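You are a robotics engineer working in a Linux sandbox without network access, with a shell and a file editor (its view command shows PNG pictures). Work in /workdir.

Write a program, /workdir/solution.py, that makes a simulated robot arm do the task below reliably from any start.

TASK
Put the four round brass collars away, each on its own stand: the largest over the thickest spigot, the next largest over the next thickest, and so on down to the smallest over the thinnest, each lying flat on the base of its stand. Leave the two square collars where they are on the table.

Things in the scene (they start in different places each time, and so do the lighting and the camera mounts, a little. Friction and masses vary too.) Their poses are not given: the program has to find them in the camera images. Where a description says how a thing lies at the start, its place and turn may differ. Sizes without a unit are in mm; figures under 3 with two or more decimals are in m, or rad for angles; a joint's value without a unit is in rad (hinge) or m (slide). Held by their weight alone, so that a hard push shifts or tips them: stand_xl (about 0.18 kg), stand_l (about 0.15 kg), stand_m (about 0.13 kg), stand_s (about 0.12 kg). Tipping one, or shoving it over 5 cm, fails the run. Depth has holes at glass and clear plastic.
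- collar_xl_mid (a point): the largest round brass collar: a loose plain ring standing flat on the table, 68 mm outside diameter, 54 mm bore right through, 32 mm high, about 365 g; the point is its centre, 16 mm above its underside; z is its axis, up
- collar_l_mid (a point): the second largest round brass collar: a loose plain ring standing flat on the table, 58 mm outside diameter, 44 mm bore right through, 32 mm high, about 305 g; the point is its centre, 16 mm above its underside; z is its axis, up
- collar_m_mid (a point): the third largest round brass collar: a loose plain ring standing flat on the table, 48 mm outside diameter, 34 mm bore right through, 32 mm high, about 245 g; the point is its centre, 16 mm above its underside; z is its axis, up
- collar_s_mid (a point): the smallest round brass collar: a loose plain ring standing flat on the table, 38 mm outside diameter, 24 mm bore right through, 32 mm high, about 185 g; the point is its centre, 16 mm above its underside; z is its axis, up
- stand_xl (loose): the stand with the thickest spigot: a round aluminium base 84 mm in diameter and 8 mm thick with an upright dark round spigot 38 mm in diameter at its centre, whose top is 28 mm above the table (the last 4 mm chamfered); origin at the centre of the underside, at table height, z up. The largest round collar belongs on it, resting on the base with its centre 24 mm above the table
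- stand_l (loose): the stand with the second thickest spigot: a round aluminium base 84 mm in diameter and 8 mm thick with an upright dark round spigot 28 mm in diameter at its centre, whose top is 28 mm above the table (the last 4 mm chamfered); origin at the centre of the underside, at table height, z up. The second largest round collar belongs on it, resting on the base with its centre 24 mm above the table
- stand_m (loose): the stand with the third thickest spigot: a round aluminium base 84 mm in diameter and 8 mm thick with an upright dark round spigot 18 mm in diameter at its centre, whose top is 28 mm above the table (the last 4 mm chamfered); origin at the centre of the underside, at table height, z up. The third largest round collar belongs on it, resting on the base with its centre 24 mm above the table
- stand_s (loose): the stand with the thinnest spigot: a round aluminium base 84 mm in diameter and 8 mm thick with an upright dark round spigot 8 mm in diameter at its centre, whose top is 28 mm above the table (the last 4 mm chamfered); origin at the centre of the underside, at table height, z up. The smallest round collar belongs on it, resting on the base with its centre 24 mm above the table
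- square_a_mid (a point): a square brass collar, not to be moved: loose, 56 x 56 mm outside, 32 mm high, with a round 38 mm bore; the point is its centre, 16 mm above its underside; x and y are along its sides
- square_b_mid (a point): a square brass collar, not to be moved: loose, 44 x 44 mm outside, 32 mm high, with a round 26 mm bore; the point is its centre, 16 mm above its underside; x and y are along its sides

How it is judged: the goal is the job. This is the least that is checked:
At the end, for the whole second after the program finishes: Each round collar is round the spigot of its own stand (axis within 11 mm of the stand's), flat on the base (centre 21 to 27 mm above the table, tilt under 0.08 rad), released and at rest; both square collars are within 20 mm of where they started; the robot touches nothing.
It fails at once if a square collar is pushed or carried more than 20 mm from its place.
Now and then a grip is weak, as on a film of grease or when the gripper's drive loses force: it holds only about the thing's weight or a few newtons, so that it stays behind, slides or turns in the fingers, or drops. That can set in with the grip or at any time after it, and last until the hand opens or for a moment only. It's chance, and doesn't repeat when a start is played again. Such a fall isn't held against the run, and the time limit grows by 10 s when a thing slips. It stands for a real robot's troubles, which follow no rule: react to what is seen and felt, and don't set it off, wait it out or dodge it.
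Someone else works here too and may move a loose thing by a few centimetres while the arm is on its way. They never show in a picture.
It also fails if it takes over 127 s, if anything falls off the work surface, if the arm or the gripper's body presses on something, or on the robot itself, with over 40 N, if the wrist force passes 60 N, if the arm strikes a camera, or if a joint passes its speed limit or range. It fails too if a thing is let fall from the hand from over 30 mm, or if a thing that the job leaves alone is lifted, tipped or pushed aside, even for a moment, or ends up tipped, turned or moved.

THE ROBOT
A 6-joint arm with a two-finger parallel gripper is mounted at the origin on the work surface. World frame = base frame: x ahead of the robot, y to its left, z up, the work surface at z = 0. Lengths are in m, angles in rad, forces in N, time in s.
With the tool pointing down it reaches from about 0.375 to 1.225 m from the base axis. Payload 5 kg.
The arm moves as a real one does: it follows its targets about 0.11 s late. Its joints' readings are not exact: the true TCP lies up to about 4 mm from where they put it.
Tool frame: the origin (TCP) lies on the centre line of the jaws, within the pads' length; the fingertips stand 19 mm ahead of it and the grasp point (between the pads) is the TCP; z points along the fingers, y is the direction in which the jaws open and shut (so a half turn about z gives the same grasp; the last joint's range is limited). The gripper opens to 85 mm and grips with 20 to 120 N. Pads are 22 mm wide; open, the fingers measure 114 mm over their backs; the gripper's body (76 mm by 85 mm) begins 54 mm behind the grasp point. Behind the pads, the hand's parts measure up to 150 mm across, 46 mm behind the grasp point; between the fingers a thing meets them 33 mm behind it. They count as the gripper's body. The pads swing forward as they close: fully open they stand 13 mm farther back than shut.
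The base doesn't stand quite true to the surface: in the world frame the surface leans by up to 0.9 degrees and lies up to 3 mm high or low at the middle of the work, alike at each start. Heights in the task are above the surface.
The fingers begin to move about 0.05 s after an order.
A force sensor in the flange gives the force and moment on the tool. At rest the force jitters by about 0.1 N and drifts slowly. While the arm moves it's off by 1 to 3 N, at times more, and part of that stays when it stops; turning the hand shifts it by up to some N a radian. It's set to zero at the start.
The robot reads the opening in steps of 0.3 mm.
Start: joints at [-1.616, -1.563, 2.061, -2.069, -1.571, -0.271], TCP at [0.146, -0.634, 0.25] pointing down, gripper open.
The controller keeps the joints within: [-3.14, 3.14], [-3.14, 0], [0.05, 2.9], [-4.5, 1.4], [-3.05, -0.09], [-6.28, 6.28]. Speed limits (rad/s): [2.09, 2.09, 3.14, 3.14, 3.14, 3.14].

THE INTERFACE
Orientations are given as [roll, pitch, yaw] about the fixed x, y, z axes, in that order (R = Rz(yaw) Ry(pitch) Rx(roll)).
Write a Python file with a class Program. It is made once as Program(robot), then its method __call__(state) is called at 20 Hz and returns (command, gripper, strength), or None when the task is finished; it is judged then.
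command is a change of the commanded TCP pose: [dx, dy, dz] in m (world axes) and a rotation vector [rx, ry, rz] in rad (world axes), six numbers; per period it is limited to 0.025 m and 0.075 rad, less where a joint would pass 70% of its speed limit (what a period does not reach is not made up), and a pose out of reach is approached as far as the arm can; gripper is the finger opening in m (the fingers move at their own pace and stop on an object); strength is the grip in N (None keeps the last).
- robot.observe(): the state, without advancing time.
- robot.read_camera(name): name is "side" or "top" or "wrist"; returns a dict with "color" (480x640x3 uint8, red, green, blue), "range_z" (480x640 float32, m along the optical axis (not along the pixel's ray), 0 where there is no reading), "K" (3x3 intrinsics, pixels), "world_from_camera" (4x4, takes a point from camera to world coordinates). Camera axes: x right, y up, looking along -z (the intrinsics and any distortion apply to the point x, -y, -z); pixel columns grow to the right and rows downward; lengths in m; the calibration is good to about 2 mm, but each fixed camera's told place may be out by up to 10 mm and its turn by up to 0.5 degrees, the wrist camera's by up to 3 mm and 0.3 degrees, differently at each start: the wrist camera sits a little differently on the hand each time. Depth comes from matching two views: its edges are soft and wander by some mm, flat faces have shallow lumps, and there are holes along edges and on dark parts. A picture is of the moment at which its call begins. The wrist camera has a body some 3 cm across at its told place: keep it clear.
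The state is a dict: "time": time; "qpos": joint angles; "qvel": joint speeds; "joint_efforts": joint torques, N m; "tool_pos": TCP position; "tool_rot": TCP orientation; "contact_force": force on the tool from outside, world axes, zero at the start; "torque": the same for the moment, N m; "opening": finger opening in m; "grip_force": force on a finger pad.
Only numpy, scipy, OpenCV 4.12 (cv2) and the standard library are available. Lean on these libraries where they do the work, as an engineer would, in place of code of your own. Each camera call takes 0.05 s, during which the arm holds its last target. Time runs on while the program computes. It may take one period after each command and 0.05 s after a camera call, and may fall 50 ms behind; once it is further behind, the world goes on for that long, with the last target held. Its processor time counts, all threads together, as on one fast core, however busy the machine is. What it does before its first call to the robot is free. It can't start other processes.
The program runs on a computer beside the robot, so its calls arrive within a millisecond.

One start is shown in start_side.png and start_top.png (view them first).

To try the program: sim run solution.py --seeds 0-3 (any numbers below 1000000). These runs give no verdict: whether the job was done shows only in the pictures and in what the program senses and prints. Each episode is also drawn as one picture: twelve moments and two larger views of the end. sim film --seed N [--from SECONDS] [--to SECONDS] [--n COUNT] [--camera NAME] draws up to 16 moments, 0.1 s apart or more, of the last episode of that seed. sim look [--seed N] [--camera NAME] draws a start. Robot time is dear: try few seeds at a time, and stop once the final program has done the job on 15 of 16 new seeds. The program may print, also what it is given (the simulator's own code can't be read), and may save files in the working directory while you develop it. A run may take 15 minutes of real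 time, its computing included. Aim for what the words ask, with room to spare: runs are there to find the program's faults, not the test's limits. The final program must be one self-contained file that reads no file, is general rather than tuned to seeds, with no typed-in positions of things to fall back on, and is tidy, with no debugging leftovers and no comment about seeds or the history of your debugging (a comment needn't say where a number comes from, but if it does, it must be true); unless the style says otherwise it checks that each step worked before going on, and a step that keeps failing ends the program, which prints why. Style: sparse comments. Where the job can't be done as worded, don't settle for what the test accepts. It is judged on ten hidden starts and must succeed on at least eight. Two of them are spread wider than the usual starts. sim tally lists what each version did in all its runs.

View /workdir/start_side.png

View /workdir/start_top.png

```bash
cd /workdir; ls -la; sim --help; sim run --help; nproc; python3 -c "import numpy, scipy, cv2; print(numpy.__version__, scipy.__version__, cv2.__version__)"
```

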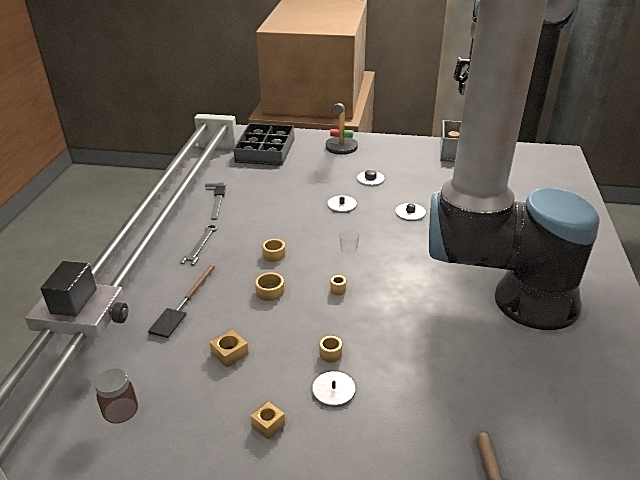

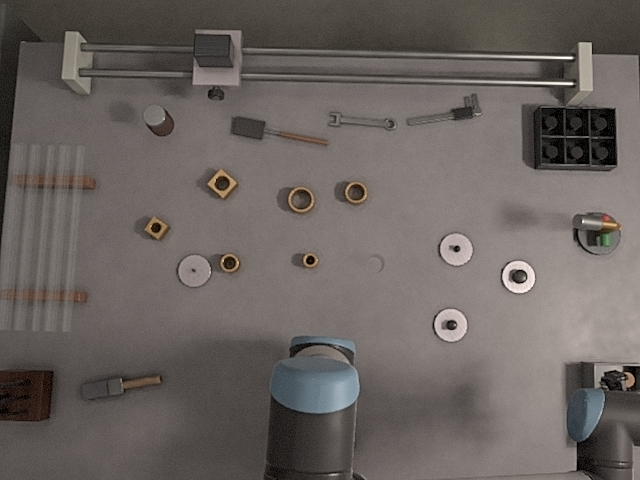

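```text
total 868
drwxr-xr-x  3 agent agent   4096 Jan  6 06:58 .
drwxr-xr-x 23 root  root    4096 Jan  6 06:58 ..
drwxr-xr-x  2 agent agent   4096 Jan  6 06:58 pics
-rw-r--r--  1 agent agent 444482 Jan  1  1970 start_side.png
-rw-r--r--  1 agent agent 428200 Jan  1  1970 start_top.png
usage: sim [-h] {run,look,film,tally} ...

positional arguments:
  {run,look,film,tally}

options:
  -h, --help            show this help message and exit
usage: sim run [-h] [--seeds SEEDS] [--film] program

positional arguments:
  program

options:
  -h, --help     show this help message and exit
  --seeds SEEDS
  --film
4
2.3.5 1.16.1 4.12.0
```

```bash
cd /workdir; sim look --help; sim film --help; for s in 1 2 3 4 5 6; do sim look --seed $s; done; ls -la pics; sim tally
```

```text
usage: sim look [-h] [--seed SEED] [--camera CAMERA]

options:
  -h, --help       show this help message and exit
  --seed SEED
  --camera CAMERA
usage: sim film [-h] [--seed SEED] [--from START] [--to STOP] [--n N]
                [--camera CAMERA]

options:
  -h, --help       show this help message and exit
  --seed SEED
  --from START
  --to STOP
  --n N
  --camera CAMERA
picture: /workdir/pics/look_1.png
picture: /workdir/pics/look_2.png
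picture: /workdir/pics/look_3.png
picture: /workdir/pics/look_4.png
picture: /workdir/pics/look_5.png
picture: /workdir/pics/look_6.png
total 2516
drwxr-xr-x 2 agent agent   4096 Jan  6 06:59 .
drwxr-xr-x 3 agent agent   4096 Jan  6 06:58 ..
-rw-r--r-- 1 agent agent 414205 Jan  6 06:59 look_1.png
-rw-r--r-- 1 agent agent 426027 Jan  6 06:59 look_2.png
-rw-r--r-- 1 agent agent 429860 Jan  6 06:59 look_3.png
-rw-r--r-- 1 agent agent 423805 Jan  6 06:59 look_4.png
-rw-r--r-- 1 agent agent 428515 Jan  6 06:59 look_5.png
-rw-r--r-- 1 agent agent 430267 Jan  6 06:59 look_6.png
no runs yet
```

```bash
cd /workdir; for s in 1 2 3 4 5 6; do cp pics/look_$s.png pics/a_$s.png; sim look --seed $s --camera top; done; ls pics; python3 -c "
import cv2,numpy as np
im=[cv2.imread(f'pics/a_{s}.png') for s in range(1,7)]
print(im[0].shape)
cv2.imwrite('pics/m.png',np.vstack([np.hstack(im[:3]),np.hstack(im[3:])]))
"
```

View /workdir/pics/m.png

```text
picture: /workdir/pics/look_7.png
picture: /workdir/pics/look_8.png
picture: /workdir/pics/look_9.png
picture: /workdir/pics/look_10.png
picture: /workdir/pics/look_11.png
picture: /workdir/pics/look_12.png
a_1.png
a_2.png
a_3.png
a_4.png
a_5.png
a_6.png
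look_1.png
look_10.png
look_11.png
look_12.png
look_2.png
look_3.png
look_4.png
look_5.png
look_6.png
look_7.png
look_8.png
look_9.png
(480, 640, 3)
```

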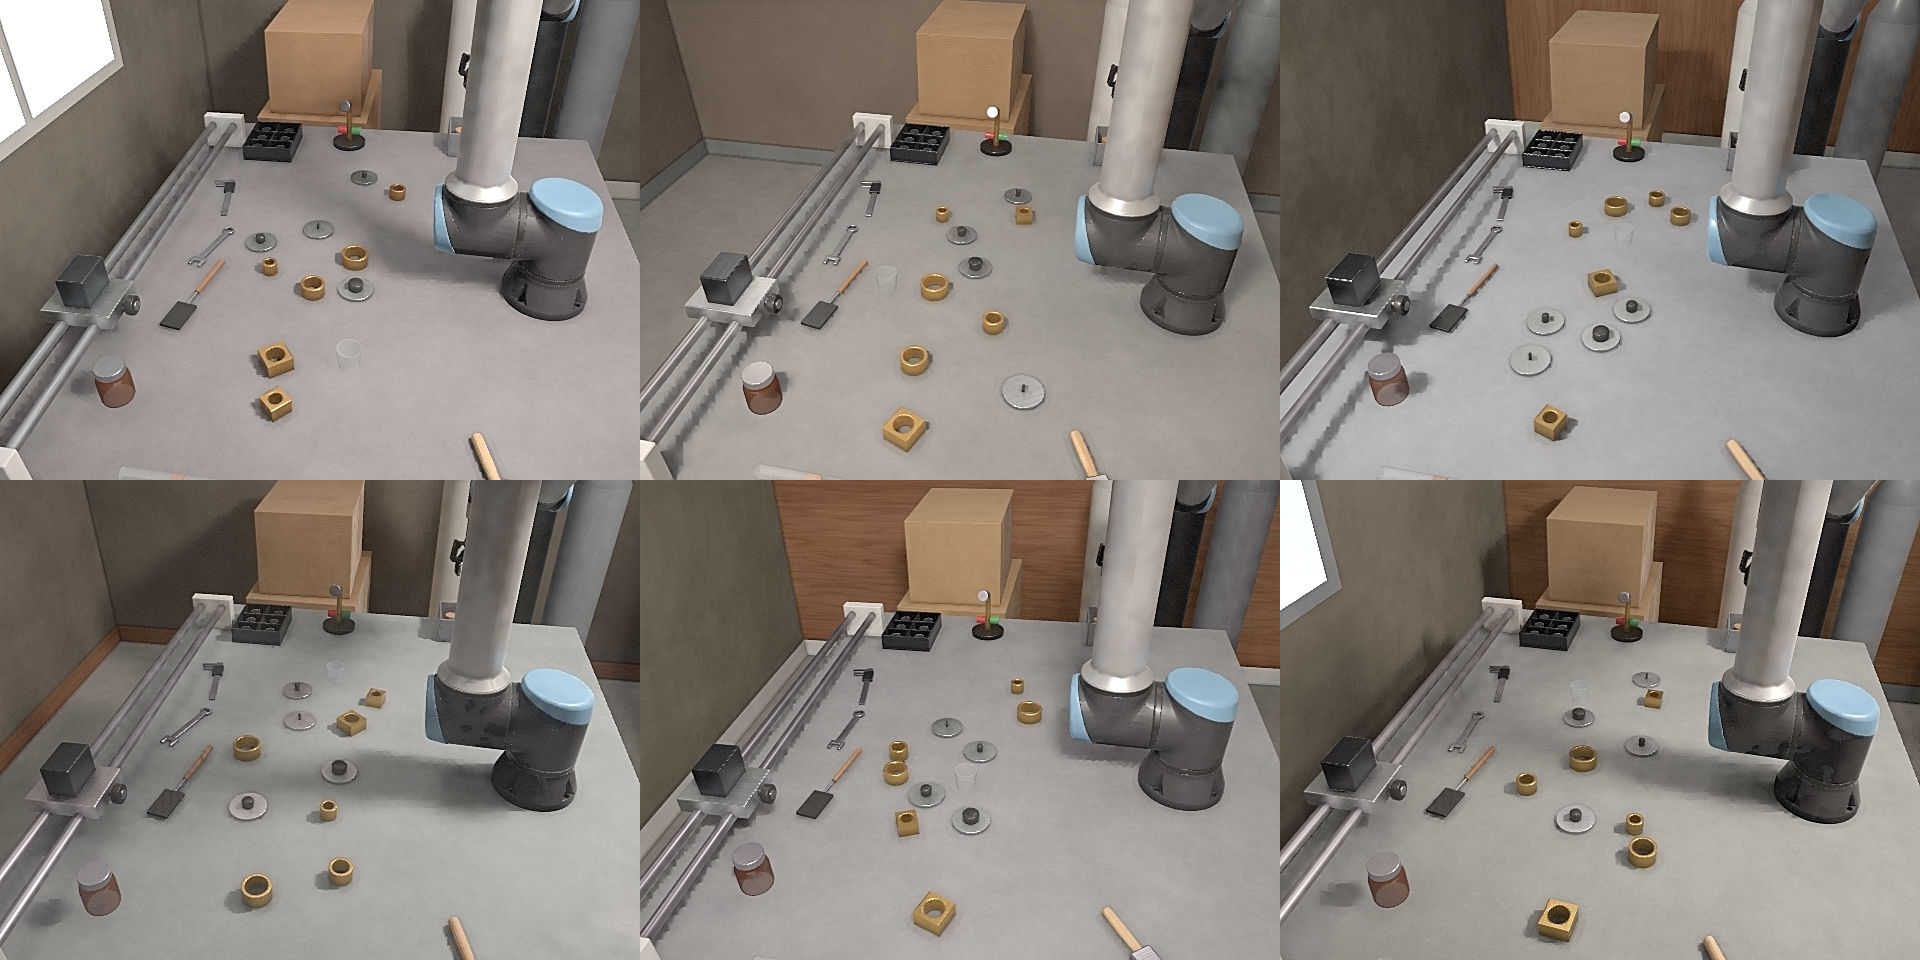

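```bash
cd /workdir; python3 -c "
import cv2,numpy as np
im=[cv2.imread(f'pics/look_{s}.png') for s in range(7,13)]
cv2.imwrite('pics/m.png',np.vstack([np.hstack(im[:3]),np.hstack(im[3:])]))
"; sim look --seed 1 --camera wrist
```

View /workdir/pics/m.png

View /workdir/pics/look_13.png

```text
picture: /workdir/pics/look_13.png
```

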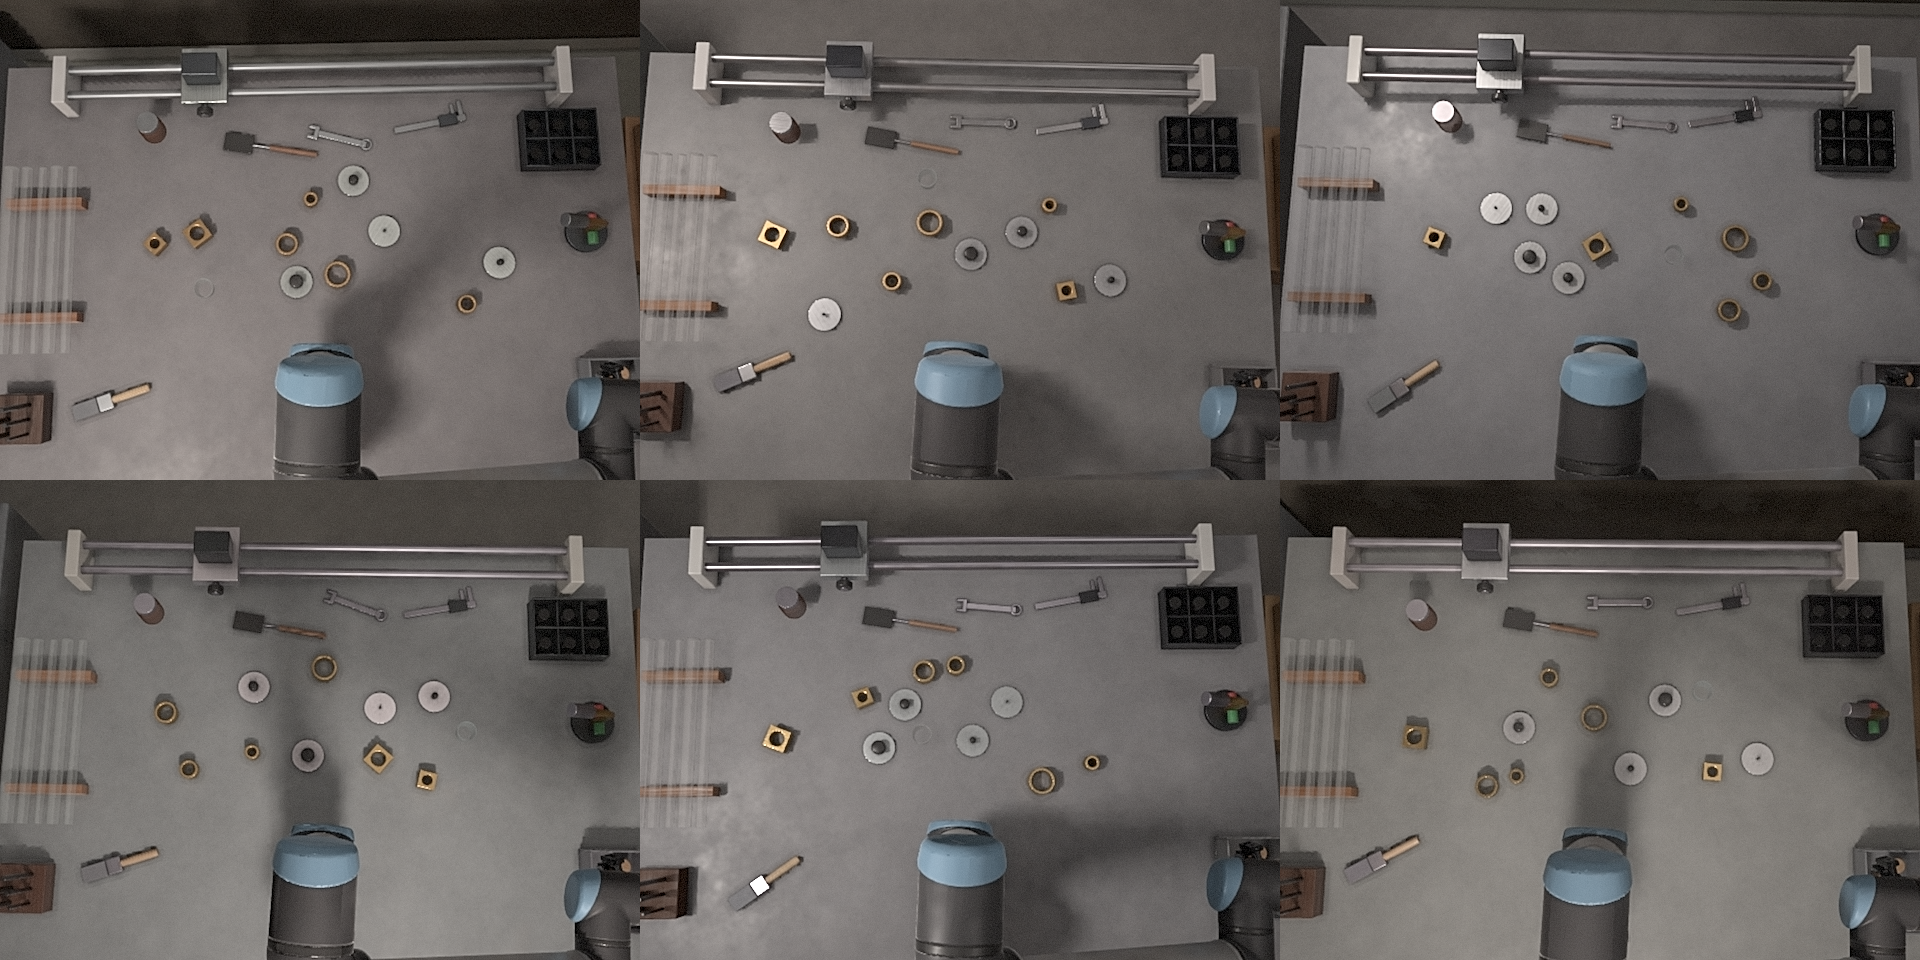

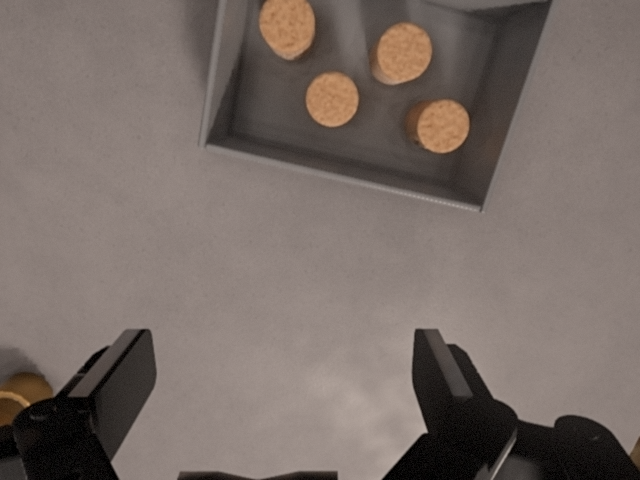

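```bash
cd /workdir; mkdir -p data; cat > probe.py <<'EOF'
import numpy as np, pickle, time, os
from scipy.spatial.transform import Rotation as Rot
class Program:
    def __init__(s, robot):
        s.r=robot; s.g=s.run(); s.log=[]; s.shots=[]
    def __call__(s, st):
        s.st=st; s.log.append(st)
        try: return next(s.g)
        except StopIteration:
            n=len(os.listdir('/workdir/data'))
            pickle.dump((s.shots,s.log),open(f'/workdir/data/p{n}.pkl','wb')); return None
    def shot(s,n):
        d=s.r.read_camera(n); d['name']=n; d['st']=s.r.observe(); s.shots.append(d)
    def go(s,p,R,op=0.085):
        p=np.array(p); p0=s.p.copy(); R0=s.R; rv=(R*R0.inv()).as_rotvec()
        T=max(np.linalg.norm(p-p0)/0.25,np.linalg.norm(rv)/0.8,0.5); n=int(T*20)
        for i in range(1,n+1):
            u=i/n; u=u*u*(3-2*u)
            q=p0+(p-p0)*u; Q=Rot.from_rotvec(rv*u)*R0
            c=np.r_[q-s.p,(Q*s.R.inv()).as_rotvec()]; s.p=q; s.R=Q
            yield c,op,40
        for i in range(8): yield np.zeros(6),op,40
        print(round(s.st['time'],2),p,s.st['tool_pos'],s.st['tool_rot'],s.st['qpos'],s.st['contact_force'])
    def run(s):
        np.set_printoptions(precision=4,suppress=True)
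        print(s.st)
        for n in ('top','side','wrist'):
            s.shot(n); print(n,s.shots[-1]['K'],s.shots[-1]['world_from_camera'])
        s.p=np.array(s.st['tool_pos']); s.R=Rot.from_euler('xyz',s.st['tool_rot'])
        R0=s.R
        R=Rot.from_euler('z',np.pi/2-0.22)*R0
        for p in ([0.55,-0.35,0.25],[0.6,-0.15,0.25],[0.6,0.1,0.25],[0.55,0.3,0.25],[0.55,0.3,0.15],[0.6,0.1,0.15],[0.6,-0.1,0.15],[0.55,-0.3,0.15]):
            yield from s.go(p,R)
            s.shot('wrist')
        s.shot('top'); s.shot('side')
EOF
sim run probe.py --seeds 0-1
```

```text
seed 0: ran (12.7 s, 0.1 s of it while the program computed)
  peaks (forces smoothed over 0.04 s; joint_speed as a share of its limit): {'wrist_N': 2.11, 'joint_speed': 0.3}
  printed:
    {'time': 0.0, 'qpos': array([-1.616 , -1.5633,  2.0612, -2.0688, -1.5708, -0.271 ]), 'qvel': array([ 0.0002, -0.0003, -0.0007, -0.0004, -0.0009, -0.0001]), 'joint_efforts': array([ -0.2505, -41.8482, -41.5498,  -4.1418,  -0.0135,   0.0023]), 'tool_pos': array([ 0.1455, -0.6335,  0.2503]), 'tool_rot': array([ 3.1416, -0.0001, -1.345 ]), 'contact_force': array([0., 0., 0.]), 'torque': array([-0.    , -0.0004,  0.0003]), 'grip_force': 0.0, 'opening': 0.085408}
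    top [[638.1642   0.     325.0761]
     [  0.     638.1642 244.9766]
     [  0.       0.       1.    ]] [[-0.0102  0.9883 -0.152   0.2742]
     [-0.9999 -0.0106 -0.0022 -0.0355]
     [-0.0038  0.1519  0.9884  1.6604]
     [ 0.      0.      0.      1.    ]]
    side [[591.1378   0.     323.3014]
     [  0.     591.1378 254.5791]
     [  0.       0.       1.    ]] [[-0.9811  0.1268 -0.1463  0.3115]
     [-0.193  -0.5817  0.7902  1.1016]
     [ 0.0151  0.8035  0.5951  0.8894]
     [ 0.      0.      0.      1.    ]]
    wrist [[443.8177   0.     319.4001]
     [  0.     443.8177 243.083 ]
     [  0.       0.       1.    ]] [[-0.9747  0.2128  0.069   0.1533]
     [-0.2237 -0.9288 -0.2956 -0.7111]
     [ 0.0012 -0.3036  0.9528  0.3726]
     [ 0.      0.      0.      1.    ]]
    2.5 [ 0.55 -0.35  0.25] [ 0.55 -0.35  0.25] [ 3.1416 -0.0001  0.0058] [-0.8369 -1.5598  2.0583 -2.0694 -1.5707 -0.8427] [-12.5819  -6.3455   0.2608]
    3.75 [ 0.6  -0.15  0.25] [ 0.6  -0.15  0.25] [ 3.1416 -0.0001  0.0058] [-0.5302 -1.6171  2.1144 -2.0682 -1.5708 -0.536 ] [-11.9739  -6.3969  -0.553 ]
    5.2 [0.6  0.1  0.25] [0.6  0.1  0.25] [ 3.1415 -0.0001  0.0059] [-0.1249 -1.635   2.1311 -2.067  -1.5708 -0.1308] [-12.1999  -6.5462  -0.5829]
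    6.45 [0.55 0.3  0.25] [0.55 0.3  0.25] [ 3.1416 -0.0001  0.0059] [ 0.2179 -1.6031  2.1011 -2.0689 -1.5708  0.2121] [-11.6718  -6.5526  -0.2044]
    7.4 [0.55 0.3  0.15] [0.55 0.3  0.15] [ 3.1415 -0.      0.0058] [ 0.2179 -1.4925  2.2002 -2.2785 -1.5708  0.2121] [-11.6739  -6.1866   0.4235]
    8.65 [0.6  0.1  0.15] [0.6  0.1  0.15] [ 3.1416 -0.0001  0.0057] [-0.125  -1.522   2.2323 -2.2812 -1.5708 -0.1307] [-11.7632  -5.9544  -0.2432]
    9.9 [ 0.6  -0.1   0.15] [ 0.6  -0.1   0.15] [ 3.1416 -0.0001  0.0057] [-0.4553 -1.522   2.2323 -2.2812 -1.5708 -0.461 ] [-11.9174  -5.8355  -0.1715]
    11.15 [ 0.55 -0.3   0.15] [ 0.55 -0.3   0.15] [ 3.1416 -0.0001  0.0058] [-0.7808 -1.4925  2.2002 -2.2786 -1.5707 -0.7866] [-11.6713  -5.5902  -0.6795]
seed 1: ran (12.6 s)
  peaks (forces smoothed over 0.04 s; joint_speed as a share of its limit): {'wrist_N': 2.1, 'joint_speed': 0.3}
  printed:
    {'time': 0.0, 'qpos': array([-1.616 , -1.5633,  2.0612, -2.0688, -1.5708, -0.271 ]), 'qvel': array([-0.0004,  0.0001, -0.0005, -0.0001,  0.0005,  0.0005]), 'joint_efforts': array([ -0.2494, -41.8553, -41.5471,  -4.141 ,  -0.0075,   0.0052]), 'tool_pos': array([ 0.1455, -0.6335,  0.2503]), 'tool_rot': array([ 3.1416, -0.0001, -1.345 ]), 'contact_force': array([0., 0., 0.]), 'torque': array([0.0051, 0.0034, 0.0019]), 'grip_force': 0.0, 'opening': 0.085408}
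    top [[638.1642   0.     325.0761]
     [  0.     638.1642 244.9766]
     [  0.       0.       1.    ]] [[-0.0198  0.9872 -0.1582  0.2517]
     [-0.9997 -0.0214 -0.0088 -0.0235]
     [-0.012   0.1579  0.9874  1.6782]
     [ 0.      0.      0.      1.    ]]
    side [[591.1378   0.     323.3014]
     [  0.     591.1378 254.5791]
     [  0.       0.       1.    ]] [[-0.9864  0.0822 -0.1426  0.3111]
     [-0.1634 -0.5924  0.7889  1.1155]
     [-0.0196  0.8014  0.5978  0.9044]
     [ 0.      0.      0.      1.    ]]
    wrist [[443.8177   0.     319.4001]
     [  0.     443.8177 243.083 ]
     [  0.       0.       1.    ]] [[-0.9747  0.2128  0.069   0.1533]
     [-0.2237 -0.9288 -0.2956 -0.7111]
     [ 0.0012 -0.3036  0.9528  0.3726]
     [ 0.      0.      0.      1.    ]]
    2.5 [ 0.55 -0.35  0.25] [ 0.55 -0.35  0.25] [ 3.1416 -0.0001  0.0058] [-0.8369 -1.5598  2.0583 -2.0694 -1.5707 -0.8427] [ 1.9206  8.6494 -0.1038]
    3.75 [ 0.6  -0.15  0.25] [ 0.6  -0.15  0.25] [ 3.1416 -0.0001  0.0058] [-0.5302 -1.6171  2.1144 -2.0682 -1.5708 -0.536 ] [ 2.7925  8.6194 -0.3726]
    5.2 [0.6  0.1  0.25] [0.6  0.1  0.25] [ 3.1416 -0.0001  0.0058] [-0.1249 -1.635   2.1311 -2.067  -1.5708 -0.1308] [ 2.3238  8.3239 -0.1204]
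    6.45 [0.55 0.3  0.25] [0.55 0.3  0.25] [ 3.1416 -0.0001  0.0059] [ 0.218  -1.6031  2.1011 -2.0689 -1.5708  0.2121] [ 1.9657  8.3128 -0.1025]
    7.4 [0.55 0.3  0.15] [0.55 0.3  0.15] [ 3.1415 -0.      0.0058] [ 0.2179 -1.4925  2.2002 -2.2785 -1.5708  0.2121] [2.2981 8.6313 0.426 ]
    8.65 [0.6  0.1  0.15] [0.6  0.1  0.15] [ 3.1416 -0.0001  0.0057] [-0.125  -1.522   2.2323 -2.2812 -1.5708 -0.1307] [ 2.0653  9.3318 -0.2045]
    9.9 [ 0.6  -0.1   0.15] [ 0.6  -0.1   0.15] [ 3.1416 -0.0001  0.0057] [-0.4553 -1.522   2.2323 -2.2812 -1.5708 -0.461 ] [2.2336 9.1278 0.3399]
    11.15 [ 0.55 -0.3   0.15] [ 0.55 -0.3   0.15] [ 3.1416 -0.0001  0.0057] [-0.7808 -1.4925  2.2002 -2.2786 -1.5707 -0.7866] [ 2.5289  9.4023 -0.5113]
seed 0 drawn, picture: /workdir/pics/film_2_0.png
seed 1 drawn, picture: /workdir/pics/film_2_1.png
2 run
```

```bash
cd /workdir; cat > v.py <<'EOF'
import numpy as np, pickle, cv2,sys
from scipy.spatial.transform import Rotation as Rot
np.set_printoptions(precision=4,suppress=True)
def cloud(d):
    K=d['K'];z=d['range_z'];v,u=np.mgrid[:480,:640]
    P=np.stack([(u-K[0,2])/K[0,0]*z,-(v-K[1,2])/K[1,1]*z,-z],-1)
    T=d['world_from_camera'];return P@T[:3,:3].T+T[:3,3]
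def hv(d):
    W=cloud(d);h=cv2.applyColorMap(np.clip((W[...,2]+0.015)/0.06*255,0,255).astype(np.uint8),cv2.COLORMAP_TURBO);h[d['range_z']==0]=0;return h
if __name__=='__main__':
    sh,log=pickle.load(open(sys.argv[1],'rb'))
    idx=[int(a) for a in sys.argv[2:]]
    cv2.imwrite('pics/m.png',np.vstack([np.hstack([sh[i]['color'][...,::-1] for i in idx]),np.hstack([hv(sh[i]) for i in idx])]))
    d=sh[4];T=np.eye(4);T[:3,:3]=Rot.from_euler('xyz',d['st']['tool_rot']).as_matrix();T[:3,3]=d['st']['tool_pos']
    print(np.linalg.inv(T)@d['world_from_camera'])
EOF
ls data; python3 v.py data/p0.pkl 0 1 4; cp pics/m.png pics/m1.png; python3 v.py data/p0.pkl 5 8 10
```

View /workdir/pics/m1.png

View /workdir/pics/m.png

View /workdir/pics/film_2_0.png

```text
p0.pkl
p1.pkl
[[-0.0002  0.9528  0.3036  0.0774]
 [ 1.      0.0005 -0.0011  0.0098]
 [-0.0012  0.3036 -0.9528 -0.1223]
 [ 0.      0.      0.      1.    ]]
[[-0.0002  0.9528  0.3036  0.0774]
 [ 1.      0.0005 -0.0011  0.0098]
 [-0.0012  0.3036 -0.9528 -0.1223]
 [ 0.      0.      0.      1.    ]]
```

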